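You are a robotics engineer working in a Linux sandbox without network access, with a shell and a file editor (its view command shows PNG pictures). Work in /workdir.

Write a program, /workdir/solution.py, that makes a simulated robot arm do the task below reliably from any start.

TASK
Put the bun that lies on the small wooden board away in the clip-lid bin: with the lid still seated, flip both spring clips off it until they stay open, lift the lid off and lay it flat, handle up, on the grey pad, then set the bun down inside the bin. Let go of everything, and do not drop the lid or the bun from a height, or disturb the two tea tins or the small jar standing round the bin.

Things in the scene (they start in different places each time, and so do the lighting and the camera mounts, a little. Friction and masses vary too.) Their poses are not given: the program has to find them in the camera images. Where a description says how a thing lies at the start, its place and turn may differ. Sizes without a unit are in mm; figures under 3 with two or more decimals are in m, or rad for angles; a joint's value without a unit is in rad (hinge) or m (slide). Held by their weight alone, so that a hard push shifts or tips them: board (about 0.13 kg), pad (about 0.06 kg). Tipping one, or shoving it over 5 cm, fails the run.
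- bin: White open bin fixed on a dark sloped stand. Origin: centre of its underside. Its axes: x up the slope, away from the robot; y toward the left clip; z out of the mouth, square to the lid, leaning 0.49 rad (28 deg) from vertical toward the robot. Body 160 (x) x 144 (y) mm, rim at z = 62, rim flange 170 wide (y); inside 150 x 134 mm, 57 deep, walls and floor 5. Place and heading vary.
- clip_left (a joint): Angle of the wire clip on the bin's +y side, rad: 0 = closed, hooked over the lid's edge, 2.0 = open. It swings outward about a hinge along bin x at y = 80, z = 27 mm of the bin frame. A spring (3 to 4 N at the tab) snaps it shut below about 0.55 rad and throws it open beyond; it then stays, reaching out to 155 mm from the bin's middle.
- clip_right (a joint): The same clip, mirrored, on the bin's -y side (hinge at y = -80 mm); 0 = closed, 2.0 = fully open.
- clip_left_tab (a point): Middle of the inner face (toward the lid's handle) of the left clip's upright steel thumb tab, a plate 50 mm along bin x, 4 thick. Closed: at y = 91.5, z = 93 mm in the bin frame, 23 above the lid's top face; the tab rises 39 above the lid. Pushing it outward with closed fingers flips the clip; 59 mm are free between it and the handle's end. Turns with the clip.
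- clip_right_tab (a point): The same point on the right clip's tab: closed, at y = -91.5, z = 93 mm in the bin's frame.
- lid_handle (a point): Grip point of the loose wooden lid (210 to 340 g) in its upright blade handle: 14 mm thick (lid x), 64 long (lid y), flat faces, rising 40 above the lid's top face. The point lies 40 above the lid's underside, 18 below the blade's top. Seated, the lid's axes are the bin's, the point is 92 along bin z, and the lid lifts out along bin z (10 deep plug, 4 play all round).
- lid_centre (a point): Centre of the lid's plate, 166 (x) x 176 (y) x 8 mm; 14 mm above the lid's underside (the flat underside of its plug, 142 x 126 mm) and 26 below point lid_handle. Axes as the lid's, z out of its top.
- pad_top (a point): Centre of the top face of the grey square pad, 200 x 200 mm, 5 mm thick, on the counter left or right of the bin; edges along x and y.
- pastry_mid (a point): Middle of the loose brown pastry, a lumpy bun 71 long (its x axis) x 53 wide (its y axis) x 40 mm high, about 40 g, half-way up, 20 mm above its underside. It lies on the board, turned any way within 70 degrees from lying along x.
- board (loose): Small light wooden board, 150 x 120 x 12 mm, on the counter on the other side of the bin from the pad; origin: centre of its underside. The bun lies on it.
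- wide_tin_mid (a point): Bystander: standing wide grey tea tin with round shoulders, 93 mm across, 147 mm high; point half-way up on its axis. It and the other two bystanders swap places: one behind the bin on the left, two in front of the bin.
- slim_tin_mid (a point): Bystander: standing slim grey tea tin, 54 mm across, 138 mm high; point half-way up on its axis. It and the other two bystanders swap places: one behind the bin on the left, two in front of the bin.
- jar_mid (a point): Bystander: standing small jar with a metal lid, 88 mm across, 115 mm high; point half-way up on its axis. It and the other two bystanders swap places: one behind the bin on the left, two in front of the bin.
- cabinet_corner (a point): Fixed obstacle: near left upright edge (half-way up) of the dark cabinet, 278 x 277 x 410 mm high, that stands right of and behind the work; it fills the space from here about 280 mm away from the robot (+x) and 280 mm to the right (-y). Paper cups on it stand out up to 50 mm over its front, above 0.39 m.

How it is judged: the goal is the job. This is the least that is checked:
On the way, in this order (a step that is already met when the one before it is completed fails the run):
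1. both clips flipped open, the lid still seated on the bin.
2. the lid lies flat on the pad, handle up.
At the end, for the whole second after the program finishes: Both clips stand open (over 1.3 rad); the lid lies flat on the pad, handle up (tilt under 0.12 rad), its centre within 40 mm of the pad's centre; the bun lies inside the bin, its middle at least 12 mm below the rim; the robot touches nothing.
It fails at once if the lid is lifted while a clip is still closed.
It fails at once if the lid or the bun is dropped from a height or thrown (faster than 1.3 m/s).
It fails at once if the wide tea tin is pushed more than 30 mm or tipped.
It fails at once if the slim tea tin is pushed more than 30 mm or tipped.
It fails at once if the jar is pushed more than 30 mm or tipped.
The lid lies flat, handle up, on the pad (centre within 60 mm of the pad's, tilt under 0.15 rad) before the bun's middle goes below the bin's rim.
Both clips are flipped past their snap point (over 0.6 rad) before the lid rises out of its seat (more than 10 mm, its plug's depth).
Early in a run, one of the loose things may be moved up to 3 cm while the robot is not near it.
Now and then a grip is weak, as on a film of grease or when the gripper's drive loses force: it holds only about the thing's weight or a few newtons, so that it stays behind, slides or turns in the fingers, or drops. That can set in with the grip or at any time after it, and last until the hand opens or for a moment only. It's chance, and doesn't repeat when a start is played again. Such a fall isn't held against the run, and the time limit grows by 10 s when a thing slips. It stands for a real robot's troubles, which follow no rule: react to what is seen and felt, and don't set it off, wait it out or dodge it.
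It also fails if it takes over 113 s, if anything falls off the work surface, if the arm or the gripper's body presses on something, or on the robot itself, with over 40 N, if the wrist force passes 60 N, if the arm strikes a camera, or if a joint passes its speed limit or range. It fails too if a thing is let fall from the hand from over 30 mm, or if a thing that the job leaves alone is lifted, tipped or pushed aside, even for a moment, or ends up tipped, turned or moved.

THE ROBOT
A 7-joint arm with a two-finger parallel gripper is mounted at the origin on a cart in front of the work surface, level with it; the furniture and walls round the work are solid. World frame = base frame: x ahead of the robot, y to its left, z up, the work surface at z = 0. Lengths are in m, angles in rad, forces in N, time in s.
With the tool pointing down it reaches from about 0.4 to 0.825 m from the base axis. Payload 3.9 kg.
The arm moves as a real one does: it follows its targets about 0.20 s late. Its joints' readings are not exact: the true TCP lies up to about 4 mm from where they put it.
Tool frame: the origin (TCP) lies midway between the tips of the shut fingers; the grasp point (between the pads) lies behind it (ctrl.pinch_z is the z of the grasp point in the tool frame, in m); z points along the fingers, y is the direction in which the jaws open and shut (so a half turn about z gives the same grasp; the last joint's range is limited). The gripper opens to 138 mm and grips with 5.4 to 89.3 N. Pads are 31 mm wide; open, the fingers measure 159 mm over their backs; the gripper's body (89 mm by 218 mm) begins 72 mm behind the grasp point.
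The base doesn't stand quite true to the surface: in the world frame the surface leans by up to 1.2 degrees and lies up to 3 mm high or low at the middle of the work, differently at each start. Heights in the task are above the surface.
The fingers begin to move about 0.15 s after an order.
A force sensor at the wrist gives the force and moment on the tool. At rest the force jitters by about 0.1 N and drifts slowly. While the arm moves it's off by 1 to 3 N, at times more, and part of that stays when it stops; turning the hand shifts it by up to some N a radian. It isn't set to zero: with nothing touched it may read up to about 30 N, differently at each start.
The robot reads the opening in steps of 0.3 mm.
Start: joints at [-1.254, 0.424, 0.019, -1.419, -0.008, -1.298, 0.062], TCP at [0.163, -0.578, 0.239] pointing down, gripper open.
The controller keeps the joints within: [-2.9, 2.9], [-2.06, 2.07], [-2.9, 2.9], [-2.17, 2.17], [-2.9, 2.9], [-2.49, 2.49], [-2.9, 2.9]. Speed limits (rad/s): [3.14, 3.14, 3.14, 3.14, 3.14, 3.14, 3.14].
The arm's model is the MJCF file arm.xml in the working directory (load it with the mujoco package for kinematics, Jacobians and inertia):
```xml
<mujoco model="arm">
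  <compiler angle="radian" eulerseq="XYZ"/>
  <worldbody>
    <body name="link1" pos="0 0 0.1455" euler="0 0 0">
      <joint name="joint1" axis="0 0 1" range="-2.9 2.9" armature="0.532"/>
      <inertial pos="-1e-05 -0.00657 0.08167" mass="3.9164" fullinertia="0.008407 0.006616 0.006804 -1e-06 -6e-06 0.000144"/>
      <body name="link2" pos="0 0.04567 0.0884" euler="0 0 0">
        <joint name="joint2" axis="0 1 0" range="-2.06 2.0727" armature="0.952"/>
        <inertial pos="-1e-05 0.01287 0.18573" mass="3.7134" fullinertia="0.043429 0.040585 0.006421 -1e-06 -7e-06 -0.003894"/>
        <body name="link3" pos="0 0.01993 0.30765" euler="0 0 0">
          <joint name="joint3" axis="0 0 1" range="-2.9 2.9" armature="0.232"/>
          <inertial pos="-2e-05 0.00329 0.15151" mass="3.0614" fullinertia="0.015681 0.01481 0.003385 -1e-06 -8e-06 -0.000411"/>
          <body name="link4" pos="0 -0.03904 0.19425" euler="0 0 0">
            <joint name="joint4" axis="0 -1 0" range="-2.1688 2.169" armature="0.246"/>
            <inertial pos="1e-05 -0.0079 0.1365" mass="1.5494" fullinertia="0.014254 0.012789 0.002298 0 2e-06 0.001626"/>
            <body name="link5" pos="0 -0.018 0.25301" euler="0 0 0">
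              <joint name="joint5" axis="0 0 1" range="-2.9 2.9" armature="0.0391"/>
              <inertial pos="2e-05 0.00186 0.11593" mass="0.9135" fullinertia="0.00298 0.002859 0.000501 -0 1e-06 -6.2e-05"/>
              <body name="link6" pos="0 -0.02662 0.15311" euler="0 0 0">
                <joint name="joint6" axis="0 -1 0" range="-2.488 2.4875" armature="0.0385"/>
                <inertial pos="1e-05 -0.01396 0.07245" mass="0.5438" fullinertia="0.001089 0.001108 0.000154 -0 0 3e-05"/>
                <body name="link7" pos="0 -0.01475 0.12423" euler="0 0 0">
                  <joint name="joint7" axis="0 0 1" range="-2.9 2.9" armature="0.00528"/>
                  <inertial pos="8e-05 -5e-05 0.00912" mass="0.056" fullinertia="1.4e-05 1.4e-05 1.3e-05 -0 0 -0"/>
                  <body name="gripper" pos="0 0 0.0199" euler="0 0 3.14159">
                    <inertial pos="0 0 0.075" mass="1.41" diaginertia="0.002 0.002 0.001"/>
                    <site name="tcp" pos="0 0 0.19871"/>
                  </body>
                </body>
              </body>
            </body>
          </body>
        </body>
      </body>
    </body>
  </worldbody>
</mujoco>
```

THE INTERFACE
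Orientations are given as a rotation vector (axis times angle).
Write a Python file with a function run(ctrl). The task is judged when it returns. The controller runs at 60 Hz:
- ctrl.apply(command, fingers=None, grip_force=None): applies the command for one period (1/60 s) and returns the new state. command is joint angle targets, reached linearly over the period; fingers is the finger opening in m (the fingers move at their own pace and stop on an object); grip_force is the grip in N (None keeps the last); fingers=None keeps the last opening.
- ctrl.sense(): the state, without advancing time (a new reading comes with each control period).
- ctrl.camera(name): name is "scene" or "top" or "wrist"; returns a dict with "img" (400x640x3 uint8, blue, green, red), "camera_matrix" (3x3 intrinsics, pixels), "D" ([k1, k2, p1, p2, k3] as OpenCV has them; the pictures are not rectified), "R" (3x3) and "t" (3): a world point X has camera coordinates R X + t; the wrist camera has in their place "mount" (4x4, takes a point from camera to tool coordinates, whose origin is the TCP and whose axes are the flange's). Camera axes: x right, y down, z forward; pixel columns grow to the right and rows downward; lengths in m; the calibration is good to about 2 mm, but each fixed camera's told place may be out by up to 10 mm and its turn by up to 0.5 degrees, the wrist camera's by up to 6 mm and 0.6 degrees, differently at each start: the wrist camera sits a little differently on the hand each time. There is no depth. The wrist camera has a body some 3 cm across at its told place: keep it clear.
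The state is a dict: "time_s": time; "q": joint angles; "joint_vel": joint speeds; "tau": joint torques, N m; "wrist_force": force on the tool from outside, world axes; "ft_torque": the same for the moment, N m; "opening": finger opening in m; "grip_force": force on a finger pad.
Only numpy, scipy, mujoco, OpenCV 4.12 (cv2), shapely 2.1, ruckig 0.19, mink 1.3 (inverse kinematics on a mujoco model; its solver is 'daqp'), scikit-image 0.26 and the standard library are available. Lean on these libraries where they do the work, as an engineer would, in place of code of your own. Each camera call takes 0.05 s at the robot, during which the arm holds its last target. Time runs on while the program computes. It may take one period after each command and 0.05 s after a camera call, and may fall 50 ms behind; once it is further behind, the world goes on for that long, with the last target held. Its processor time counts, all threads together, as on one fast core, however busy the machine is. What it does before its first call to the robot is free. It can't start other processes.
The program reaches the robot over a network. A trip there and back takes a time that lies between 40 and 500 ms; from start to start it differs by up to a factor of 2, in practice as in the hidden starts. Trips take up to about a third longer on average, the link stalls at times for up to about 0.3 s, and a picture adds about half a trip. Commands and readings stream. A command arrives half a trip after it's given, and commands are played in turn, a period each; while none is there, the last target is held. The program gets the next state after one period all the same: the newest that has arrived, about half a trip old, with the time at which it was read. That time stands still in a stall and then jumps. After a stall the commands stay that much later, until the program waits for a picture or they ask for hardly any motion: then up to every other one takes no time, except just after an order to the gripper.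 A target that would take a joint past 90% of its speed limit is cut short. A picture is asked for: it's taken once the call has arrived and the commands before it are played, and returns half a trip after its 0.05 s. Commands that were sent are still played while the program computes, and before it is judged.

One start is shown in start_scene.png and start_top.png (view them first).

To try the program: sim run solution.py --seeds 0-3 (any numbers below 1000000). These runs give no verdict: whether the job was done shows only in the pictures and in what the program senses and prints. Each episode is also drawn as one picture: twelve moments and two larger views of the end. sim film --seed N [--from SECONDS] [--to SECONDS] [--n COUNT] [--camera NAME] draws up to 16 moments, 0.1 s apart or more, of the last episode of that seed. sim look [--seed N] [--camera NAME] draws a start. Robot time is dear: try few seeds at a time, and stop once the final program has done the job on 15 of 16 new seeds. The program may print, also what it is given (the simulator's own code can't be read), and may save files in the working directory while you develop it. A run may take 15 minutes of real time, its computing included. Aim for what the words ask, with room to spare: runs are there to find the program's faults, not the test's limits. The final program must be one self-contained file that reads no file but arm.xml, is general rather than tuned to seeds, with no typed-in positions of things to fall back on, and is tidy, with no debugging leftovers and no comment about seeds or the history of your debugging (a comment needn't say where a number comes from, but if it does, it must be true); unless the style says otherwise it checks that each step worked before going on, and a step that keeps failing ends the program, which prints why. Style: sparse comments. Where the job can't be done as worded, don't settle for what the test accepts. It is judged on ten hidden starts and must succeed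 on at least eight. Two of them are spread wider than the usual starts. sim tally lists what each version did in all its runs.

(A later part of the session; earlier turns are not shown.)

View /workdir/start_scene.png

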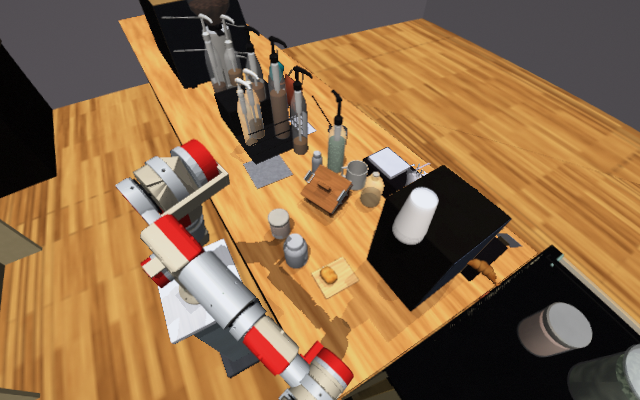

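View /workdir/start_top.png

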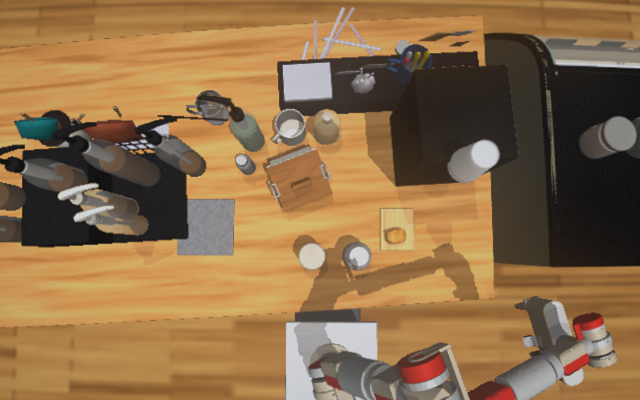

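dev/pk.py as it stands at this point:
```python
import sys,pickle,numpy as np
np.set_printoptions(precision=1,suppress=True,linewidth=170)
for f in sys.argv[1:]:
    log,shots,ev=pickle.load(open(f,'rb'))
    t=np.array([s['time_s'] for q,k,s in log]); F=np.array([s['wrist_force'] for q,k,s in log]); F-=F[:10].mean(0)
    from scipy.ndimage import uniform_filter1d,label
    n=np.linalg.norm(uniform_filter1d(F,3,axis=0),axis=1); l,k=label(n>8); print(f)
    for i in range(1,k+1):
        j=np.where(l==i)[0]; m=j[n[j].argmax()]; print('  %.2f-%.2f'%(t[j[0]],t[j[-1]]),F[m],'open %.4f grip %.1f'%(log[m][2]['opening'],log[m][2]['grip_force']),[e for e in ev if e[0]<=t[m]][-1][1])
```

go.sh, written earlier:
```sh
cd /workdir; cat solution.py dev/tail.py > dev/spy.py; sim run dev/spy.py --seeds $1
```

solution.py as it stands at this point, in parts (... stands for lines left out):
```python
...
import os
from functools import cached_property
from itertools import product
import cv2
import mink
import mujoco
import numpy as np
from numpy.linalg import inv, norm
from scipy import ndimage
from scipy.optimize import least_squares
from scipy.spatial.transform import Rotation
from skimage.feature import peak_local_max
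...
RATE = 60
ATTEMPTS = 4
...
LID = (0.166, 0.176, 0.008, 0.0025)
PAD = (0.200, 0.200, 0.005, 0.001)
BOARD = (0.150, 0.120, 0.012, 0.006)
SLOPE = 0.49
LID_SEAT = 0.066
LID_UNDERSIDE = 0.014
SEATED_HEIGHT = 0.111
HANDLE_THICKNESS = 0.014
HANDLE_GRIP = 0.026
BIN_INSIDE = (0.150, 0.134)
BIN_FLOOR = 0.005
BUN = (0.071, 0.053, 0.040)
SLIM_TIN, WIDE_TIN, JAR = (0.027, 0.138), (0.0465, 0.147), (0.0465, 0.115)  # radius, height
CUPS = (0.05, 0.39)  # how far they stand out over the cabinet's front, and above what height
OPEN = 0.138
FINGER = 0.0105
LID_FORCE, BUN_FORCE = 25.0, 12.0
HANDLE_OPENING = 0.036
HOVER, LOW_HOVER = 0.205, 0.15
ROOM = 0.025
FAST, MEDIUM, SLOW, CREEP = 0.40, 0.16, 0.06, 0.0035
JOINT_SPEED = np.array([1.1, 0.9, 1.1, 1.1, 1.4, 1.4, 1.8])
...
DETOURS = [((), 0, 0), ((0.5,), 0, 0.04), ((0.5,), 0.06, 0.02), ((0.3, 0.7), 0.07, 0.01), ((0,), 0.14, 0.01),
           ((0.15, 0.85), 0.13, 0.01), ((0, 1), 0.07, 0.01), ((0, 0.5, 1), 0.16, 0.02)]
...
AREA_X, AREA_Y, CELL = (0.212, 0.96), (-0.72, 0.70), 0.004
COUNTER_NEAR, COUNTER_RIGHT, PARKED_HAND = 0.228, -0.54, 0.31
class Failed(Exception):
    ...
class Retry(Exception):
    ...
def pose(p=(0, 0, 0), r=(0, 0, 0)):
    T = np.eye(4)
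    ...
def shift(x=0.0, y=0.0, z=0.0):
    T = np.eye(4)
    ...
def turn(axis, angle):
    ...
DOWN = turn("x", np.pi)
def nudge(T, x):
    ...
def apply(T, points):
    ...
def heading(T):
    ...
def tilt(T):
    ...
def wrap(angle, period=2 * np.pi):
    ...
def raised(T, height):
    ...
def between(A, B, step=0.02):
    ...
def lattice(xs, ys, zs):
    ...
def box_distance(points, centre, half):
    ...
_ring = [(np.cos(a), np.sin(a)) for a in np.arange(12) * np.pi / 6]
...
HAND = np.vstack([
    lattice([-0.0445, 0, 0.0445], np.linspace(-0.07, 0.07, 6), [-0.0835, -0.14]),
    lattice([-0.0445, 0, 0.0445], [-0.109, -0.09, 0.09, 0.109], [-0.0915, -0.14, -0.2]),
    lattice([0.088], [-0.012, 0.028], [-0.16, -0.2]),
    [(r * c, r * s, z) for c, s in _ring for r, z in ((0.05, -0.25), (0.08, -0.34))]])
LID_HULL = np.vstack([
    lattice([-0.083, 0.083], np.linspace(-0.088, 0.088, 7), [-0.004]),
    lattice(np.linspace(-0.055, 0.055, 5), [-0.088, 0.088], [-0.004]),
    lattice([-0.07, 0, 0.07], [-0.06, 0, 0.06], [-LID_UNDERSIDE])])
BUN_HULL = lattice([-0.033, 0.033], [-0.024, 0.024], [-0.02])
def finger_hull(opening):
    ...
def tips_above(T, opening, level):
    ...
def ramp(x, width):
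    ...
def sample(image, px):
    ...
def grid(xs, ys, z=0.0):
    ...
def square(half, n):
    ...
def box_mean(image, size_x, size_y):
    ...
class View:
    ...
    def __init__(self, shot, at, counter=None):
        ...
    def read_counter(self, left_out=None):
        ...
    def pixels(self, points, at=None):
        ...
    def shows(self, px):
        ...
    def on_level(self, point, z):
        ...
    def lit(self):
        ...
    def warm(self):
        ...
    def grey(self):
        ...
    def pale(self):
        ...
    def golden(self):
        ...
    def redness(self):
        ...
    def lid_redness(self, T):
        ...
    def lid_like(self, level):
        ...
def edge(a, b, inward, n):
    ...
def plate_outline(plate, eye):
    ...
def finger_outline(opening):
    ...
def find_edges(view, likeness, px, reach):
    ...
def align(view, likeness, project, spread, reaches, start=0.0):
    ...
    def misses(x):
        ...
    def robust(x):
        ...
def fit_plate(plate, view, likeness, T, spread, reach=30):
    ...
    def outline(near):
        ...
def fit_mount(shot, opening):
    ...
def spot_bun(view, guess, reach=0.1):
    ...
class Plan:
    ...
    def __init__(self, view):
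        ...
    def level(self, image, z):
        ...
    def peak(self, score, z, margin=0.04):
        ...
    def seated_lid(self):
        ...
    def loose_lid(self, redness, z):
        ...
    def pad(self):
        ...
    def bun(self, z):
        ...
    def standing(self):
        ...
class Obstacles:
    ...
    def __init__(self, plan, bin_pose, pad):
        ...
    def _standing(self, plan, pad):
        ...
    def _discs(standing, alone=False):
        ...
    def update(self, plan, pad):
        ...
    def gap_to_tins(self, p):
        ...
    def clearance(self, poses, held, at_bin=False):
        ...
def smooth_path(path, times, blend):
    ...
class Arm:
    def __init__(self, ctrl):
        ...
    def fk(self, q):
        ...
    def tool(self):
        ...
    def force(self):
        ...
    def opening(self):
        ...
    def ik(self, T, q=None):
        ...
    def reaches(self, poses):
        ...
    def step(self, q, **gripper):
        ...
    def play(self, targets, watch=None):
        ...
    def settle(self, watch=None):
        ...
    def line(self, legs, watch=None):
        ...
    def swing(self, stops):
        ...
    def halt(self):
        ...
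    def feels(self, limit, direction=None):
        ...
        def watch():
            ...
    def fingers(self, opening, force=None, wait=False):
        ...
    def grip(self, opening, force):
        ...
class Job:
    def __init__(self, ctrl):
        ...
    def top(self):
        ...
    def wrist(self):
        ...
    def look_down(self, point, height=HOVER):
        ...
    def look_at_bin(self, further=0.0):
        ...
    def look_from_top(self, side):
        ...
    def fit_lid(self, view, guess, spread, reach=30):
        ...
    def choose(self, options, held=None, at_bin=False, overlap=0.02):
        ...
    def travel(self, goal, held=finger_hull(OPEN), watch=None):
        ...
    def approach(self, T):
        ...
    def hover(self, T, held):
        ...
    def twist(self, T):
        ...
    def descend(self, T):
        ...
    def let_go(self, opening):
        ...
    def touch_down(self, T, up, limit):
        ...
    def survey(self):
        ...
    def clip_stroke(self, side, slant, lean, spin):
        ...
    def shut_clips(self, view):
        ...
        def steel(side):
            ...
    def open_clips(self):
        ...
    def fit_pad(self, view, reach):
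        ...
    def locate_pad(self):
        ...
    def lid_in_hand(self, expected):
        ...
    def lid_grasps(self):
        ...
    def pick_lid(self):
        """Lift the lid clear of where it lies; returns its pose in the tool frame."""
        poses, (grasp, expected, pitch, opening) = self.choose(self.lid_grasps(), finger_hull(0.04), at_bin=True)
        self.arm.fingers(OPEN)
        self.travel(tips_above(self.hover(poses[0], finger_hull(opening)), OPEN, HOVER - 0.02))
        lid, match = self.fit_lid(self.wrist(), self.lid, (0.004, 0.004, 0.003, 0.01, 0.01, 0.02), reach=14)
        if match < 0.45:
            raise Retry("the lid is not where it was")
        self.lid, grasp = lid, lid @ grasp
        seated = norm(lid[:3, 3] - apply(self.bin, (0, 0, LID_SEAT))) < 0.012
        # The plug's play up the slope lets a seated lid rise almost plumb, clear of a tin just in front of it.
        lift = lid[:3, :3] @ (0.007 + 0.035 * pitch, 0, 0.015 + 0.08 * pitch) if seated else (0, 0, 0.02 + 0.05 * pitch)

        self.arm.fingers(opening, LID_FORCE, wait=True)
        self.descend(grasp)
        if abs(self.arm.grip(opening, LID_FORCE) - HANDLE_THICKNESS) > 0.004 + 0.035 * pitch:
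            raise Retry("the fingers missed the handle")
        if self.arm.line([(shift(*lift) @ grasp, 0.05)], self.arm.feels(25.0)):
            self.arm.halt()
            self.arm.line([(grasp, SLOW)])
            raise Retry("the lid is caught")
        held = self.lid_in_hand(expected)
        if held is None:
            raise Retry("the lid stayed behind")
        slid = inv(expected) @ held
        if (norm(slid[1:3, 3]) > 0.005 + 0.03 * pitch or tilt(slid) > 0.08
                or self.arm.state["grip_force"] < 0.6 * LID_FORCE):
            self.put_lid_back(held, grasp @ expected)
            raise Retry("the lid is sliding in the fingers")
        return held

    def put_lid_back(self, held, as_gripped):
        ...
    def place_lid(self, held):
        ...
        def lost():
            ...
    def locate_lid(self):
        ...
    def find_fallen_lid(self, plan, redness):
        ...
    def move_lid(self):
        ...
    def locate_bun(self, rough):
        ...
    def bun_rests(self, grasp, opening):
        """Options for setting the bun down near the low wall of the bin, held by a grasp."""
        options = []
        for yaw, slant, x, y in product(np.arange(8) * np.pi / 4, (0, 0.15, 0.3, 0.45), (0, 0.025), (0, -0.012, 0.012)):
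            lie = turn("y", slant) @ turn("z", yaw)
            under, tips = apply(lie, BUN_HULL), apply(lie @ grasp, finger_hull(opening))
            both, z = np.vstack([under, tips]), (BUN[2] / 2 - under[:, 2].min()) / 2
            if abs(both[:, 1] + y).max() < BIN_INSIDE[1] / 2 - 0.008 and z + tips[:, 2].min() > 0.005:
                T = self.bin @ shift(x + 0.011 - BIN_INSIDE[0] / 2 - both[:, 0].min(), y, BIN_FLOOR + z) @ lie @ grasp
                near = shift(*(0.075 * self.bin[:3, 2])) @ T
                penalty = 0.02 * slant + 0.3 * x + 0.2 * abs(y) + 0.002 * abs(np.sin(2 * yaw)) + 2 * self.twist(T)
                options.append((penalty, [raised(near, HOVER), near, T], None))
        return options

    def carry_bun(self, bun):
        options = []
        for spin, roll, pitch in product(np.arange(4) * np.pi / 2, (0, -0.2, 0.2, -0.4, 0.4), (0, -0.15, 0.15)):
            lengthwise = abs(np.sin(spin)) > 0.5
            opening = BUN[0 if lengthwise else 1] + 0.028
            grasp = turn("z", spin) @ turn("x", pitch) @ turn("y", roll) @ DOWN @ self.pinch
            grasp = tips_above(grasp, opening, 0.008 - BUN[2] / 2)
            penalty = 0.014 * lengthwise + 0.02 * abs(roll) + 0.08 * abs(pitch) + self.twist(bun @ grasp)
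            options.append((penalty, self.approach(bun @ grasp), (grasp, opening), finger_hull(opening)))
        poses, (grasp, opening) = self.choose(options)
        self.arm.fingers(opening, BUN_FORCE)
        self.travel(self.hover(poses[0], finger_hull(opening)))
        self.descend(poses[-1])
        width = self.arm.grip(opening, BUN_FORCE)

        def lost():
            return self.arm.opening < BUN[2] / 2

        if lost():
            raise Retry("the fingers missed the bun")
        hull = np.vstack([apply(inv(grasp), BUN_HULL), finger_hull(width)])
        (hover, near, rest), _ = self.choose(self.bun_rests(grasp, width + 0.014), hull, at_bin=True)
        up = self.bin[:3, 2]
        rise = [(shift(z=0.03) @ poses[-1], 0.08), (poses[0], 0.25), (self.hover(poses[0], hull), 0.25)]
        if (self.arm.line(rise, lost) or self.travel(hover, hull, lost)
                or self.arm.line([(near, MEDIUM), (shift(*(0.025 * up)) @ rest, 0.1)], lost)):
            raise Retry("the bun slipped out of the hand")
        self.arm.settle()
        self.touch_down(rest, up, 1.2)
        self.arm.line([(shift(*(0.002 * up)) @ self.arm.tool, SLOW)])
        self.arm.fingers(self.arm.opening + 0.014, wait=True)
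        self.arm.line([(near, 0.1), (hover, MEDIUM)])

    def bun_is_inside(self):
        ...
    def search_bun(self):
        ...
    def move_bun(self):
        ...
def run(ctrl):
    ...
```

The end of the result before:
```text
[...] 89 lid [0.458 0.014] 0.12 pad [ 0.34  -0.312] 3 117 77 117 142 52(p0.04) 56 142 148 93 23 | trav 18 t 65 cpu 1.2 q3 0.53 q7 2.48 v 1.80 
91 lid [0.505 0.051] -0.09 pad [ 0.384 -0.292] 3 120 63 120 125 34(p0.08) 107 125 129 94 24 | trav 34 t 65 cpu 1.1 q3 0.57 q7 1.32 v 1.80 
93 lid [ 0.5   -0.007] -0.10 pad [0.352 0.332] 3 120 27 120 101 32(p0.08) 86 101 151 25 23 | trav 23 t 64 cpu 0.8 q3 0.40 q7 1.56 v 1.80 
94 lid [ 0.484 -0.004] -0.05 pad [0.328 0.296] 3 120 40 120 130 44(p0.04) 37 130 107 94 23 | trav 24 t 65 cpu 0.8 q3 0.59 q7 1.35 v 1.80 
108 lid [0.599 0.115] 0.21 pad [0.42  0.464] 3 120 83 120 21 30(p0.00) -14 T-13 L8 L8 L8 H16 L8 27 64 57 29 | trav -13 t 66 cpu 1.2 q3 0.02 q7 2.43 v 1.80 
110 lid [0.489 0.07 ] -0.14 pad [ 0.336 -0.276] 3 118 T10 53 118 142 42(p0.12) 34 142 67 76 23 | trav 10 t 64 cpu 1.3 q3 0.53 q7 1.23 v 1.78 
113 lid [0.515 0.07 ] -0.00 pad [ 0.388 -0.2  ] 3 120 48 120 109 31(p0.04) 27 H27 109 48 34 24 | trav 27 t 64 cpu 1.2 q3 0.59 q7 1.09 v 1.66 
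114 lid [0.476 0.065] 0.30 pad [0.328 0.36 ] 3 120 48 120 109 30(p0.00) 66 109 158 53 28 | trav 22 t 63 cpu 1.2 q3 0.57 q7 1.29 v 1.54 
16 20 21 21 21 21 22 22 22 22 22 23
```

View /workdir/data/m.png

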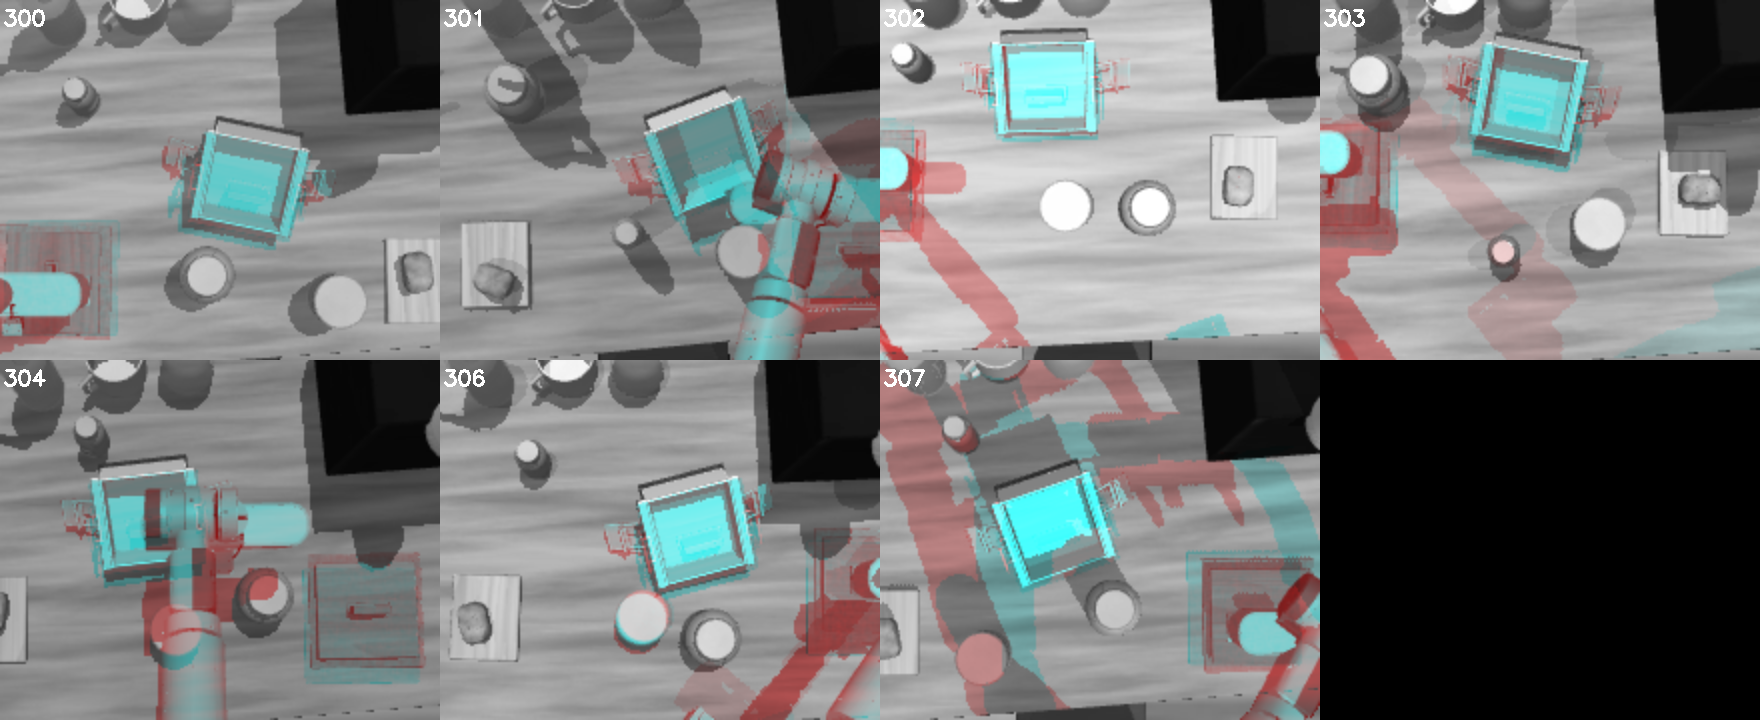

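```bash
cd /workdir && mv data/run_*.pkl data/old/; sh dev/go.sh 306,403,404,406 2>&1 | cut -c1-170 | grep -E 'seed|peaks|grip|lid_in|touch|Done|Stop|the |n=420'; python dev/pk.py data/run_*.pkl; sim tally | tail -3
```

```text
seed 306: ran (65.79 s, 0.52 s of it while the program computed)
  peaks (forces smoothed over 0.04 s; joint_speed as a share of its limit): {'wrist_N': 11.8, 'joint_speed': 0.59}
    19.9 choose gap 0.021 n=420 tilt 0.49
    26.4 grip 0.0138 25.0
    28.1 lid_in_hand [ 0.  -0.7  0.1] [ 0.028 -0.006  0.003]
    33.3 lid_in_hand [-0.3  0.1  0.4] [-0.001  0.001 -0.005]
    36.8 touch_down off 0.9
    49.6 grip 0.0517 11.8
    59.5 touch_down off -4.5
    Done: the clips are open, the lid is on the pad and the bun is in the bin.
seed 403: ran (68.39 s, 0.61 s of it while the program computed)
  peaks (forces smoothed over 0.04 s; joint_speed as a share of its limit): {'wrist_N': 11.85, 'joint_speed': 0.58}
    20.9 choose gap 0.028 n=420 tilt 0.51
    27.7 grip 0.0140 25.0
    29.6 lid_in_hand [-0.2 -0.5 -0.1] [-0.003  0.001 -0.   ]
    34.7 lid_in_hand [ 0.1  0.1 -0.2] [-0.003 -0.     0.   ]
    38.7 touch_down off 0.5
    51.6 grip 0.0512 11.9
    61.8 touch_down off -4.2
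    Done: the clips are open, the lid is on the pad and the bun is in the bin.
seed 404: ran (66.91 s, 0.65 s of it while the program computed)
  peaks (forces smoothed over 0.04 s; joint_speed as a share of its limit): {'wrist_N': 20.84, 'joint_speed': 0.59}
    19.9 choose gap 0.025 n=420 tilt 0.52
    26.2 grip 0.0140 25.0
    28.0 lid_in_hand [ 0.  -0.4  0.2] [0.001 0.    0.   ]
    33.1 lid_in_hand [ 0.   0.1 -0.2] [-0.006 -0.    -0.002]
    36.6 touch_down off 0.6
    50.1 grip 0.0510 12.0
    59.6 touch_down off -3.8
    Done: the clips are open, the lid is on the pad and the bun is in the bin.
seed 406: ran (65.13 s, 0.64 s of it while the program computed)
  peaks (forces smoothed over 0.04 s; joint_speed as a share of its limit): {'wrist_N': 15.64, 'joint_speed': 0.57}
    20.3 choose gap 0.025 n=420 tilt 0.44
    26.5 grip 0.0143 24.9
    28.4 lid_in_hand [ 0.3 -0.5 -0.4] [ 0.008 -0.001  0.   ]
    33.5 lid_in_hand [ 0.  -0.2  0.6] [-0.008  0.002  0.   ]
    37.1 touch_down off 0.9
    49.6 grip 0.0512 12.0
    58.8 touch_down off -2.2
    Done: the clips are open, the lid is on the pad and the bun is in the bin.
seed 306 drawn, picture: /workdir/pics/film_48_306.png
seed 403 drawn, picture: /workdir/pics/film_48_403.png
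seed 404 drawn, picture: /workdir/pics/film_48_404.png
seed 406 drawn, picture: /workdir/pics/film_48_406.png
data/run_222467_1436.pkl
  36.80-36.98 [-1.7 -1.5  7.9] open 0.0140 grip 25.0 touch_down
  59.65-61.09 [-15.4  -2.4  14.9] open 0.0647 grip 10.4 touch_down
data/run_222468_0823.pkl
  58.79-59.60 [-8.9 -0.6 13.2] open 0.0512 grip 12.0 touch_down
data/run_222475_0426.pkl
  18.73-18.73 [-3.3  6.7  0.5] open 0.1375 grip 0.0 choose
  18.86-18.89 [ 1.5 -4.   0.2] open 0.1375 grip 0.0 choose
  38.86-39.17 [ 1.5 -0.2 10.8] open 0.0140 grip 25.0 touch_down
  61.91-62.56 [-7.3 -1.8 11.2] open 0.0512 grip 15.9 touch_down
  62.65-62.68 [-6.5 -6.   4.2] open 0.0569 grip 3.6 touch_down
  62.79-62.79 [-5.  -4.8  4.4] open 0.0645 grip 3.3 touch_down
data/run_222478_0643.pkl
  1.94-1.94 [8.  5.5 0.1] open 0.1375 grip 0.0 choose
  2.12-2.12 [-7.1 -5.8  2. ] open 0.1375 grip 0.0 choose
  59.60-60.30 [-6.1 -0.1 10.4] open 0.0517 grip 16.9 touch_down
version 15, solution.py: 8 runs, on seeds 400-407; peak wrist force 30 N, highest fall 0 mm, largest shift of a thing to be left alone 22 mm
version 16, dev/spy.py: 4 runs, on seeds 306,403-404,406; peak wrist force 21 N, highest fall 1 mm, largest shift of a thing to be left alone 5 mm
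The program as it stands hasn't run.
```

```bash
cd /workdir && cat > dev/det.py <<'E'
import sys,pickle,glob; sys.path.insert(0,'.')
from solution import *
np.set_printoptions(precision=1,suppress=True,linewidth=200)
class C:
    def sense(s): return dict(q=np.zeros(7))
arm=Arm(C())
def show(key,t0,t1,step):
    log,shots,ev=pickle.load(open(glob.glob(f'data/run_*{key}.pkl')[0],'rb'))
    mount,_=fit_mount(shots[1][1],shots[1][2]['opening']); n,r,s=shots[2]; v=View(r,arm.fk(s['q'])@mount).read_counter()
    pl=Plan(View(shots[0][1],inv(np.block([[np.array(shots[0][1]['R']),np.array(shots[0][1]['t'])[:,None]],[0,0,0,1]]))).read_counter()); T=pl.seated_lid()
    L,m=fit_plate(LID,v,v.lid_like(v.lid_redness(T)),T,(0.02, 0.02, 0.01, 0.008, 0.008, 0.1)); B=L@shift(z=-LID_SEAT); print(key,L[:3,3]*1e3,m)
    sel=[x for x in log if t0<x[2]['time_s']<t1]; F0=np.array(sel[0][2]['wrist_force'])
    for q,k,s in sel[::step]:
        A=inv(B)@arm.fk(s['q']); G=inv(B)@arm.fk(q)
        print('%.2f'%s['time_s'],'goal',G[:3,3]*1e3,'at',A[:3,3]*1e3,'tipz %.1f'%(apply(A,finger_hull(s['opening']))[:,2].min()*1e3),'F',B[:3,:3].T@(s['wrist_force']-F0),'open %.1f grip %.1f'%(s['opening']*1e3,s['grip_force']))
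    print(np.round(A[:3,:3]*100))
show('1436',58.9,61.3,7); show('0643',59,60.6,10); show('0823',25.7,29.6,8)
E
python dev/det.py; for s in 306 403 406; do sim film --seed $s --from 0 --to 41 --n 4 --camera top > /dev/null; done; python - <<'E'
import cv2,numpy as np,glob,os
rows=[]
for s in (306,403,406):
    im=cv2.imread(max(glob.glob(f'/workdir/pics/part_*_{s}.png'),key=os.path.getmtime)); h,w=im.shape[0]//2,im.shape[1]//2
    t=[cv2.cvtColor(im[r*h:(r+1)*h,c*w:(c+1)*w][190:320,240:370],cv2.COLOR_BGR2GRAY) for r in (0,1) for c in (0,1)]
    rows.append(cv2.resize(np.dstack([t[3],t[3],t[0]]),None,fx=4,fy=4))
cv2.imwrite('/workdir/data/m.png',np.hstack(rows))
E
```

View /workdir/data/m.png

```text
1436 [529.3  56.7 106.3] 0.7727272727272727
58.91 goal [-22.8  -0.1  13.1] at [-23.4  -0.2  14.6] tipz 9.1 F [0. 0. 0.] open 51.0 grip 12.0
58.98 goal [-22.8  -0.1  12.7] at [-23.4  -0.2  14.4] tipz 8.9 F [0.1 0.2 0. ] open 51.0 grip 12.0
59.12 goal [-22.8  -0.1  12.3] at [-23.4  -0.2  13.9] tipz 8.4 F [ 0.3 -0.   0.5] open 51.0 grip 12.0
59.22 goal [-22.8  -0.1  11.9] at [-23.4  -0.2  13.5] tipz 8.1 F [ 0.4 -0.3 -0.1] open 51.0 grip 12.0
59.34 goal [-22.8  -0.1  11.5] at [-23.4  -0.2  13.1] tipz 7.6 F [ 0.2 -0.2 -0. ] open 51.0 grip 12.0
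59.43 goal [-22.8  -0.1  11.1] at [-23.4  -0.2  12.8] tipz 7.3 F [ 0.3 -0.1  1.1] open 51.0 grip 12.5
59.61 goal [-23.2  -0.1  12. ] at [-23.4  -0.2  12.5] tipz 7.1 F [-0.3 -0.1  6.9] open 51.0 grip 15.9
59.71 goal [-23.4  -0.2  12.8] at [-23.4  -0.2  12.5] tipz 7.0 F [-0.7 -0.2 10.7] open 51.0 grip 18.1
59.82 goal [-23.4  -0.2  13.4] at [-23.4  -0.2  12.4] tipz 6.9 F [-1.  -0.6 14.3] open 51.0 grip 20.2
59.96 goal [-23.4  -0.2  14.6] at [-23.4  -0.2  12.4] tipz 6.9 F [-1.1 -0.7 15. ] open 51.0 grip 20.6
60.07 goal [-23.4  -0.2  14.7] at [-23.4  -0.2  12.4] tipz 6.9 F [-1.1 -0.7 14.8] open 51.0 grip 20.6
60.18 goal [-23.4  -0.2  14.7] at [-23.4  -0.2  12.4] tipz 6.9 F [-0.8 -0.7 14.9] open 51.0 grip 20.6
60.29 goal [-23.4  -0.2  14.7] at [-23.5   0.1  12.4] tipz 6.9 F [-0.6 -1.6 12.8] open 51.0 grip 19.5
60.42 goal [-23.4  -0.2  14.7] at [-23.6   0.1  12.5] tipz 7.0 F [ 0.6 -1.7  9.8] open 51.0 grip 17.7
60.52 goal [-23.4  -0.2  14.7] at [-26.5  -3.2  13.2] tipz 6.9 F [-4.5 -2.2 15.5] open 60.1 grip 7.6
60.64 goal [-23.4  -0.2  14.8] at [-27.7  -4.8  13.5] tipz 6.8 F [-6.7 -2.8 18.6] open 64.5 grip 9.0
60.75 goal [-23.3  -0.2  16.5] at [-27.8  -4.9  13.5] tipz 6.8 F [-6.3 -2.6 19.8] open 64.7 grip 9.7
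60.88 goal [-23.2  -0.3  25.2] at [-27.9  -4.9  13.5] tipz 6.8 F [-6.4 -2.5 19.9] open 64.7 grip 9.7
60.97 goal [-23.1  -0.2  36.8] at [-27.9  -4.9  13.5] tipz 6.8 F [-6.3 -2.5 20. ] open 64.7 grip 9.8
61.12 goal [-23.   -0.1  48.4] at [-27.8  -4.8  13.9] tipz 7.1 F [-4.2 -3.1  5. ] open 65.0 grip 2.2
61.22 goal [-22.9  -0.   60.1] at [-24.9   1.4  16.6] tipz 10.3 F [2.8 0.6 1.3] open 65.0 grip 0.0
61.22 goal [-22.9   0.   71.8] at [-24.9   1.4  16.6] tipz 10.3 F [2.8 0.6 1.3] open 65.0 grip 0.0
[[-70.  70. -15.]
 [ 71.  71.  -0.]
 [ 11. -11. -99.]]
0643 [522.4 -89.8 110. ] 0.7613636363636364
59.01 goal [-22.9  -0.   11.6] at [-22.6   0.6  13.1] tipz 7.6 F [0. 0. 0.] open 51.7 grip 11.8
59.15 goal [-22.9  -0.   11. ] at [-22.6   0.6  12.6] tipz 7.1 F [-0.   0.4 -0.3] open 51.7 grip 11.8
59.33 goal [-22.9  -0.   10.4] at [-22.9   0.   12.2] tipz 6.7 F [-0.2  0.2  0.6] open 51.7 grip 11.8
59.50 goal [-22.9   0.   12.1] at [-22.8  -0.1  11.9] tipz 6.4 F [-0.   1.   4.8] open 51.7 grip 13.4
59.67 goal [-22.9   0.   12.6] at [-22.8  -0.1  11.7] tipz 6.2 F [-0.1  1.5 10.9] open 51.7 grip 16.2
59.84 goal [-22.9   0.   14.1] at [-22.8  -0.1  11.7] tipz 6.2 F [-0.2  1.8 12. ] open 51.7 grip 16.8
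59.95 goal [-22.9   0.   14.1] at [-22.8  -0.1  11.7] tipz 6.2 F [-0.1  1.9 12. ] open 51.7 grip 16.8
60.17 goal [-22.9   0.   14.1] at [-22.9  -0.2  11.7] tipz 6.2 F [ 0.5  2.7 11.1] open 51.7 grip 16.0
60.28 goal [-22.9   0.   14.1] at [-22.9  -0.1  11.7] tipz 6.2 F [ 0.9  2.3 10.1] open 51.7 grip 15.5
60.50 goal [-22.9   0.   14.1] at [-26.7  -5.6  12.9] tipz 6.4 F [-1.9 -0.1  2.4] open 65.0 grip 1.0
[[ 69. -70. -15.]
 [-71. -70.  -0.]
 [-11.  11. -99.]]
0823 [518.4  47.8 111.2] 0.7954545454545454
25.71 goal [ 0.7 -0.2 79.9] at [ 1.1 -0.8 80.7] tipz 79.6 F [0. 0. 0.] open 36.7 grip 0.0
25.85 goal [ 0.7 -0.2 79.9] at [ 1.  -0.5 80.2] tipz 79.0 F [-0.4 -0.1 -0. ] open 36.7 grip 0.0
25.94 goal [ 0.7 -0.2 79.9] at [ 1.  -0.3 80.1] tipz 78.9 F [-0.4 -0.2  0. ] open 36.7 grip 0.0
26.12 goal [ 0.7 -0.2 79.9] at [ 0.9 -0.2 80. ] tipz 78.8 F [-0.4 -0.2 -0. ] open 36.7 grip 0.0
26.25 goal [ 0.7 -0.2 79.9] at [ 0.9 -0.2 79.9] tipz 79.0 F [-0.4 -0.3 -0. ] open 27.3 grip 0.0
26.38 goal [ 0.7 -0.2 79.9] at [ 1.2 -0.1 79.9] tipz 79.2 F [-1.4 -0.2  2.9] open 14.3 grip 25.0
26.51 goal [ 0.7 -0.2 79.9] at [ 1.2 -0.1 79.9] tipz 79.3 F [-0.8  0.1  3. ] open 14.3 grip 25.0
26.64 goal [ 0.7 -0.2 80. ] at [ 1.3 -0.1 80. ] tipz 79.3 F [-0.8 -0.1  3.3] open 14.3 grip 24.9
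26.79 goal [ 1.6 -0.1 82. ] at [ 1.2 -0.2 79.9] tipz 79.3 F [-0.8 -0.1  3.4] open 14.3 grip 25.0
26.93 goal [ 4.1 -0.  87.5] at [ 1.3 -0.2 80. ] tipz 79.3 F [-0.7 -0.   3.5] open 14.3 grip 25.0
26.93 goal [ 6.9 -0.  93.5] at [ 1.3 -0.2 80. ] tipz 79.3 F [-0.7 -0.   3.5] open 14.3 grip 25.0
27.19 goal [ 8.8 -0.1 97.6] at [ 1.1 -0.2 79.9] tipz 79.1 F [ 1.2 -0.7  6.6] open 14.3 grip 25.1
27.26 goal [ 9.1 -0.2 98.1] at [ 1.1 -0.2 80. ] tipz 79.2 F [ 1.8 -0.5  1.4] open 14.3 grip 25.1
27.43 goal [ 9.1 -0.2 98.1] at [ 1.8  0.  84.6] tipz 83.8 F [ 1.5 -0.1 -4.5] open 14.0 grip 24.6
27.57 goal [ 9.1 -0.2 98.1] at [ 2.4 -0.2 90.5] tipz 89.6 F [-2.  -0.3 -2.5] open 14.0 grip 24.9
27.71 goal [ 9.1 -0.2 98.1] at [ 5.8 -0.3 95.4] tipz 94.6 F [-1.3  0.1 -2. ] open 14.0 grip 24.8
27.86 goal [ 9.1 -0.2 98.1] at [ 7.  -0.4 97.2] tipz 96.5 F [-1.6 -0.2 -2.4] open 14.0 grip 24.8
27.98 goal [ 9.1 -0.2 98.1] at [ 7.3 -0.5 97.6] tipz 96.9 F [-1.4 -0.1 -2.3] open 14.0 grip 24.8
28.55 goal [ 9.2 -0.1 98.2] at [ 7.5 -0.5 97.8] tipz 97.1 F [-1.8 -0.2 -2.4] open 14.0 grip 24.8
28.68 goal [ 12.7   0.5 100.2] at [ 7.5 -0.5 97.8] tipz 97.1 F [-1.8 -0.3 -2.4] open 14.0 grip 24.8
28.80 goal [ 22.2   1.1 105.9] at [ 7.5 -0.5 97.8] tipz 97.1 F [-1.8 -0.2 -2.3] open 14.0 grip 24.8
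28.96 goal [ 31.9   0.9 112.1] at [ 7.7 -0.5 97.9] tipz 97.1 F [-1.9 -0.3 -2.4] open 14.0 grip 24.8
29.06 goal [ 39.2   0.  119.2] at [ 8.6 -0.  98.4] tipz 97.6 F [-2.  -0.7 -2.4] open 14.0 grip 24.8
29.21 goal [ 45.2   0.7 127.5] at [ 14.7   1.  101.8] tipz 101.0 F [-2.6  0.5 -2.2] open 14.0 grip 24.8
29.35 goal [ 51.5   1.2 136.2] at [ 23.9   1.4 107.6] tipz 106.6 F [-1.1  0.2 -3.3] open 14.0 grip 24.8
29.49 goal [ 56.9   1.5 144. ] at [ 33.7  -0.7 115.4] tipz 113.6 F [-0.3  0.  -3.6] open 14.0 grip 24.8
[[   1.  100.  -10.]
 [ 100.   -1.   -1.]
 [  -1.  -10. -100.]]
```

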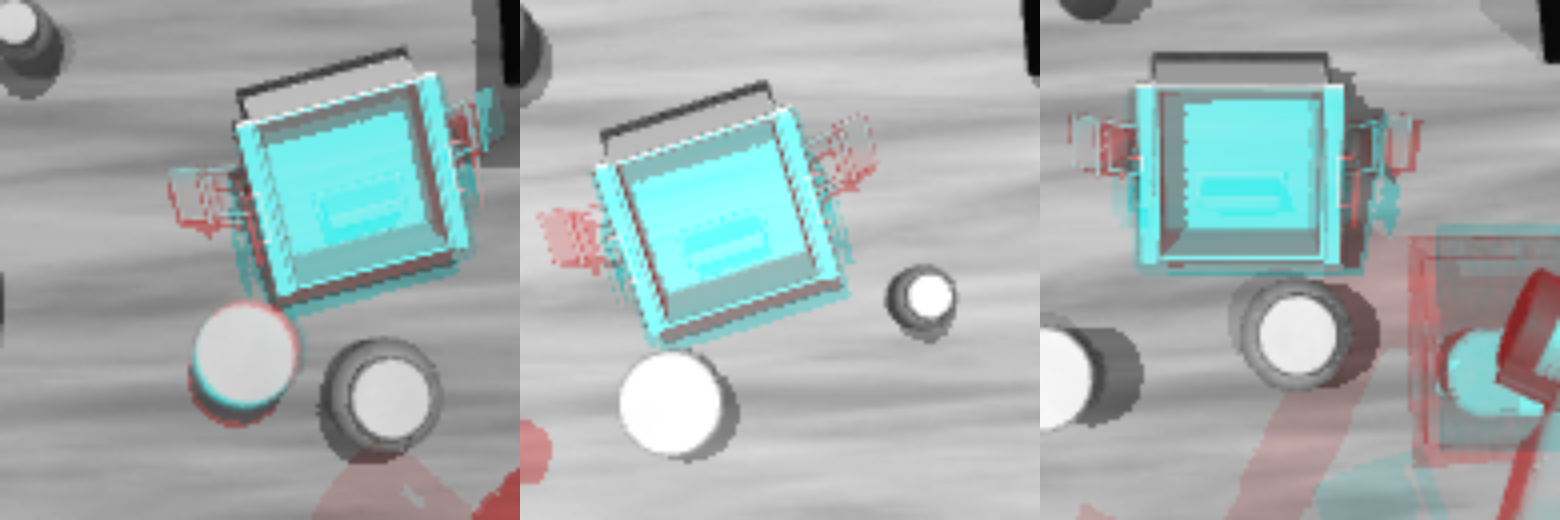

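```bash
cd /workdir && python - <<'E'
exec(open('dev/ed.py').read())
rep("        # The plug's play up the slope","        self.arm.fingers(opening, LID_FORCE, wait=True)","""        # A seated lid first slides up the slope within its plug's play, away from any tin just in front of it.
        lift = [lid[:3, :3] @ (0.0065, 0, 0.002), lid[:3, :3] @ (0.008 + 0.035 * pitch, 0, 0.016 + 0.08 * pitch)]
        if not seated:
            lift = [(0, 0, 0.02 + 0.05 * pitch)]

""")
sub("if self.arm.line([(shift(*lift) @ grasp, 0.05)], self.arm.feels(25.0)):","if self.arm.line([(shift(*step) @ grasp, 0.025) for step in lift], self.arm.feels(25.0)):")
sub("tips_above(grasp, opening, 0.008 - BUN[2] / 2)","tips_above(grasp, opening, 0.011 - BUN[2] / 2)")
sub("z + tips[:, 2].min() > 0.005:","z + tips[:, 2].min() > 0.007:")
sub("shift(*(0.002 * up)) @ self.arm.tool, SLOW)])","shift(*(0.0035 * up)) @ self.arm.tool, SLOW)])")
save()
E
python dev/mock.py > data/mock0.txt 2>&1 &
mv data/run_*.pkl data/old/; sh dev/go.sh 306,404 2>&1 | cut -c1-170 | grep -E 'seed|peaks|grip|lid_in|touch|Done|Stop|the |n=420'; python dev/pk.py data/run_*.pkl; sim tally | tail -2; wait; grep -E ' [TLH]?-[0-9]+ |!!!' data/mock0.txt | cut -c1-200; sed -E 's/.* ([0-9]+)( [HLT][0-9]+)* \| trav.*/\1/' data/mock0.txt | sort -n | head -12 | xargs
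```

```text
seed 306: ran (70.69 s, 0.43 s of it while the program computed)
  peaks (forces smoothed over 0.04 s; joint_speed as a share of its limit): {'wrist_N': 7.74, 'joint_speed': 0.59}
    19.9 choose gap 0.021 n=420 tilt 0.49
    26.5 grip 0.0138 25.0
    28.7 lid_in_hand [-0.  -0.6  0.2] [ 0.026 -0.007  0.002]
    33.7 lid_in_hand [-0.2  0.1  0.3] [ 0.002  0.002 -0.004]
    37.4 touch_down off 0.9
    the grip is weak
    the grip is weak
    the grip is weak
    54.7 grip 0.0512 12.0
    64.3 touch_down off -4.0
    Done: the clips are open, the lid is on the pad and the bun is in the bin.
seed 404: ran (65.93 s, 0.61 s of it while the program computed)
  peaks (forces smoothed over 0.04 s; joint_speed as a share of its limit): {'wrist_N': 23.47, 'joint_speed': 0.58}
    19.9 choose gap 0.025 n=420 tilt 0.52
    26.2 grip 0.0140 25.0
    28.3 lid_in_hand [ 0.1 -0.4  0.3] [-0.001  0.    -0.   ]
    33.3 lid_in_hand [ 0.   0.  -0.2] [-0.005 -0.    -0.001]
    36.9 touch_down off 0.6
    50.3 grip 0.0512 12.0
    60.0 touch_down off -2.5
    Done: the clips are open, the lid is on the pad and the bun is in the bin.
seed 306 drawn, picture: /workdir/pics/film_50_306.png
seed 404 drawn, picture: /workdir/pics/film_50_404.png
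data/run_222648_1425.pkl
  26.77-27.12 [-15.4  -1.   18.8] open 0.0140 grip 25.1 fit_plate
  37.06-37.24 [-2.1 -0.9  8. ] open 0.0140 grip 25.0 touch_down
data/run_222670_0640.pkl
  1.93-1.95 [6.2 4.3 0.5] open 0.1375 grip 0.0 choose
  2.13-2.13 [-4.2 -4.8  2.6] open 0.1375 grip 0.0 choose
version 17, dev/spy.py: 2 runs, on seeds 306,404; peak wrist force 24 N, highest fall 1 mm, largest shift of a thing to be left alone 1 mm
The program as it stands hasn't run.
108 lid [0.599 0.115] 0.21 pad [0.42  0.464] 3 120 83 120 21 30(p0.00) -14 T-13 L8 L8 L8 H16 L8 27 64 57 32 | trav -13 t 67 cpu 1.1 q3 0.02 q7 2.43 v 1.80 
22 22 22 24 24 24 24 24 25 25 25 25
```

```bash
cd /workdir && sed -i '$d' dev/det.py && cat >> dev/det.py <<'E'
show('1425',26.1,27.8,5); show('0640',26.4,28.2,8)
log,shots,ev=pickle.load(open(glob.glob('data/run_*0640.pkl')[0],'rb'))
last=None
for q,k,s in log:
    r=(round(s['opening']*1e3,1),round(s['grip_force'],0))
    if 49<s['time_s']<55.2 and (k or r!=last): print('%.2f'%s['time_s'],k or '',r,end=' | ' if not k else '\n')
    last=r
E
python dev/det.py
```

```text
1425 [529.3  56.7 106.3] 0.7727272727272727
26.11 goal [ 1.1  0.7 80.7] at [ 0.9  0.7 80.7] tipz 78.0 F [0. 0. 0.] open 14.0 grip 25.0
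26.23 goal [ 1.1  0.7 80.7] at [ 0.9  0.7 80.7] tipz 78.0 F [-0.  0. -0.] open 14.0 grip 25.0
26.32 goal [ 1.1  0.7 80.7] at [ 0.9  0.7 80.7] tipz 78.0 F [0.  0.2 0. ] open 14.0 grip 25.0
26.38 goal [ 1.3  0.7 80.7] at [ 0.9  0.7 80.7] tipz 78.0 F [-0.  0. -0.] open 14.0 grip 25.0
26.48 goal [ 2.1  0.7 81. ] at [ 0.9  0.7 80.7] tipz 78.0 F [-0.  -0.1  0.1] open 14.0 grip 25.0
26.56 goal [ 3.8  0.7 81.5] at [ 0.9  0.7 80.7] tipz 78.0 F [ 0.1  0.1 -0. ] open 14.0 grip 25.0
26.64 goal [ 5.8  0.7 82.2] at [ 0.9  0.7 80.7] tipz 78.0 F [-0.1 -0.  -0.1] open 14.0 grip 25.0
26.73 goal [ 7.3  0.6 83.4] at [ 0.9  0.7 80.7] tipz 78.0 F [-0.2 -0.1  2.8] open 14.0 grip 25.0
26.81 goal [ 7.9  0.6 85.2] at [ 0.9  0.7 80.6] tipz 78.0 F [-1.6 -0.5 14. ] open 14.0 grip 25.0
26.88 goal [ 8.1  0.6 87.3] at [ 0.8  0.7 80.6] tipz 78.0 F [-2.7 -0.6 23. ] open 14.0 grip 25.1
26.98 goal [ 8.4  0.6 89.4] at [ 0.8  0.7 80.6] tipz 77.9 F [-3.5 -1.  19.8] open 14.0 grip 25.1
27.06 goal [ 8.6  0.6 91.4] at [ 0.8  0.7 80.6] tipz 77.9 F [-3.9 -1.  13.9] open 14.0 grip 25.2
27.12 goal [ 8.8  0.5 93.5] at [ 1.   0.8 80.7] tipz 77.9 F [-3.4  0.2  5.9] open 14.0 grip 25.2
27.20 goal [ 9.   0.4 95.4] at [ 2.4  0.7 81.3] tipz 78.5 F [-1.2  0.5  0.7] open 14.0 grip 25.0
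27.30 goal [ 9.   0.4 96.5] at [ 3.3  0.4 82.8] tipz 80.1 F [-0.9  0.2 -3.3] open 14.0 grip 25.0
27.39 goal [ 9.1  0.3 96.7] at [ 5.5 -0.7 85.7] tipz 83.1 F [ 0.2 -0.5 -3.8] open 14.0 grip 25.0
27.47 goal [ 9.1  0.3 96.7] at [ 6.1 -0.2 88.1] tipz 85.5 F [ 0.1 -0.  -3.6] open 14.0 grip 25.0
27.52 goal [ 9.1  0.3 96.7] at [ 6.4  0.9 90. ] tipz 87.4 F [-0.5  0.3 -3.9] open 14.0 grip 25.0
27.61 goal [ 9.1  0.3 96.7] at [ 7.   2.  92.4] tipz 89.8 F [-0.1  0.  -3. ] open 14.0 grip 25.0
27.73 goal [ 9.1  0.3 96.7] at [ 7.3  2.1 94.9] tipz 92.3 F [-0.1 -0.  -3.6] open 14.0 grip 25.0
[[  -0. -100.    0.]
 [ -99.    0.   17.]
 [ -17.   -0.  -99.]]
0640 [522.4 -89.9 110.1] 0.75
26.41 goal [ 1.  -1.  83.8] at [ 0.7 -0.9 83.8] tipz 83.7 F [0. 0. 0.] open 13.8 grip 25.0
26.52 goal [ 1.  -1.  83.8] at [ 0.7 -0.9 83.8] tipz 83.7 F [-0.   0.1 -0.1] open 13.8 grip 25.0
26.69 goal [ 1.6 -1.  84. ] at [ 0.7 -0.9 83.8] tipz 83.7 F [-0.1  0.1  0.1] open 13.8 grip 25.0
26.82 goal [ 4.3 -1.  84.8] at [ 0.7 -0.9 83.8] tipz 83.7 F [-0.   0.  -0.1] open 13.8 grip 25.0
26.96 goal [ 7.  -1.  86.2] at [ 0.7 -0.9 83.8] tipz 83.7 F [ 0.1 -0.1 -0.2] open 13.8 grip 25.0
27.11 goal [ 7.9 -1.  89.1] at [ 0.7 -0.9 83.8] tipz 83.7 F [-0.4  0.   0.2] open 13.8 grip 25.0
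27.24 goal [ 8.3 -1.  92.4] at [ 0.7 -0.9 83.8] tipz 83.8 F [ 0.5 -0.5  0.1] open 13.8 grip 25.0
27.34 goal [ 8.6 -1.  95.7] at [ 0.6 -0.6 84. ] tipz 83.8 F [ 0.4 -0.9 -0.4] open 14.0 grip 25.0
27.49 goal [ 8.9 -1.  98.7] at [ 1.5 -0.4 84.7] tipz 84.5 F [-0.4 -0.7 -4.2] open 13.8 grip 25.0
27.62 goal [ 9.  -1.  99.8] at [ 4.4  0.9 87.4] tipz 87.1 F [ 0.  -0.4 -4.3] open 13.8 grip 25.0
27.77 goal [ 9.  -1.  99.8] at [ 8.5  2.5 91.8] tipz 91.6 F [-0.9 -0.4 -3.2] open 13.8 grip 25.0
27.88 goal [ 9.  -1.  99.8] at [ 8.7  2.5 95.1] tipz 95.0 F [-0.6  0.2 -3.3] open 13.8 grip 25.0
28.04 goal [ 9.  -1.  99.8] at [ 9.9  1.8 98.2] tipz 98.0 F [-0.2 -0.  -4. ] open 13.8 grip 25.0
28.15 goal [ 9.  -1.  99.8] at [ 9.3  0.5 99.1] tipz 99.0 F [ 0.1 -0.  -3.9] open 13.8 grip 25.0
[[  -0.  100.    0.]
 [ 100.    0.    1.]
 [   1.    0. -100.]]
49.30 {'fingers': 0.0, 'grip_force': 12.0} (81.1, 0.0)
49.74  (80.6, 0.0) | 49.76  (79.0, 0.0) | 49.77  (76.7, 0.0) | 49.79  (73.6, 0.0) | 49.80  (71.8, 0.0) | 49.82  (68.1, 0.0) | 49.83  (64.2, 0.0) | 49.85  (60.1, 0.0) | 49.87  (55.9, 0.0) | 49.88  (52.0, 15.0) | 49.96  (52.0, 12.0) | 50.06  (51.0, 13.0) | 50.08  (50.4, 7.0) | 50.09  (50.4, 4.0) | 50.11  (50.4, 3.0) | 50.12  (50.4, 2.0) | 50.38 {'fingers': 0.081, 'grip_force': None} (50.4, 2.0)
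50.77  (51.0, 0.0) | 50.78  (52.5, 0.0) | 50.80  (54.9, 0.0) | 50.82  (58.0, 0.0) | 50.83  (61.6, 0.0) | 50.85  (65.3, 0.0) | 50.87  (69.4, 0.0) | 50.88  (71.2, 0.0) | 50.89  (74.1, 0.0) | 50.91  (76.2, 0.0) | 50.92  (77.5, 0.0) | 50.94  (78.5, 0.0) | 50.98  (79.8, 0.0) | 50.99 {'fingers': 0.0, 'grip_force': 12.0} (80.1, 0.0)
51.01  (80.3, 0.0) | 51.02  (80.6, 0.0) | 51.06  (80.9, 0.0) | 51.21  (81.1, 0.0) | 51.39  (80.6, 0.0) | 51.41  (79.0, 0.0) | 51.42  (76.7, 0.0) | 51.46  (69.9, 0.0) | 51.48  (66.3, 0.0) | 51.49  (62.1, 0.0) | 51.51  (58.0, 0.0) | 51.52  (53.8, 0.0) | 51.53  (51.5, 6.0) | 51.55  (51.5, 12.0) | 51.57  (51.2, 12.0) | 51.72  (51.2, 9.0) | 51.73  (51.2, 5.0) | 51.75  (51.5, 3.0) | 51.77  (51.5, 2.0) | 51.79 {'fingers': 0.081, 'grip_force': None} (51.5, 2.0)
51.81  (51.5, 1.0) | 52.22  (52.0, 0.0) | 52.23  (53.6, 0.0) | 52.25  (55.9, 0.0) | 52.27  (59.0, 0.0) | 52.28  (62.7, 0.0) | 52.30  (66.3, 0.0) | 52.32  (70.5, 0.0) | 52.33  (73.6, 0.0) | 52.35  (75.7, 0.0) | 52.37  (77.2, 0.0) | 52.38  (78.5, 0.0) | 52.40  (79.0, 0.0) | 52.42 {'fingers': 0.0, 'grip_force': 12.0} (79.8, 0.0)
52.48  (80.6, 0.0) | 52.49  (80.9, 0.0) | 52.66  (81.1, 0.0) | 52.89  (80.1, 0.0) | 52.91  (78.0, 0.0) | 52.92  (76.7, 0.0) | 52.92  (75.1, 0.0) | 52.94  (71.8, 0.0) | 52.96  (68.1, 0.0) | 52.98  (64.2, 0.0) | 52.99  (60.1, 0.0) | 53.06  (51.2, 12.0) | 53.19  (51.2, 9.0) | 53.21  (51.5, 5.0) | 53.23  (51.5, 3.0) | 53.25 {'fingers': 0.081, 'grip_force': None} (51.5, 2.0)
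53.71  (57.5, 0.0) | 53.73  (60.8, 0.0) | 53.76  (68.4, 0.0) | 53.77  (72.0, 0.0) | 53.79  (74.6, 0.0) | 53.81  (76.7, 0.0) | 53.83  (78.0, 0.0) | 53.84  (78.8, 0.0) | 53.86  (79.6, 0.0) | 53.88 {'fingers': 0.0, 'grip_force': 12.0} (79.8, 0.0)
53.89  (80.3, 0.0) | 53.92  (80.6, 0.0) | 53.94  (80.9, 0.0) | 54.11  (81.1, 0.0) | 54.29  (80.1, 0.0) | 54.31  (78.0, 0.0) | 54.32  (76.7, 0.0) | 54.33  (73.6, 0.0) | 54.35  (69.9, 0.0) | 54.37  (66.3, 0.0) | 54.38  (62.1, 0.0) | 54.41  (55.9, 0.0) | 54.42  (51.5, 3.0) | 54.44  (51.2, 12.0) |
```

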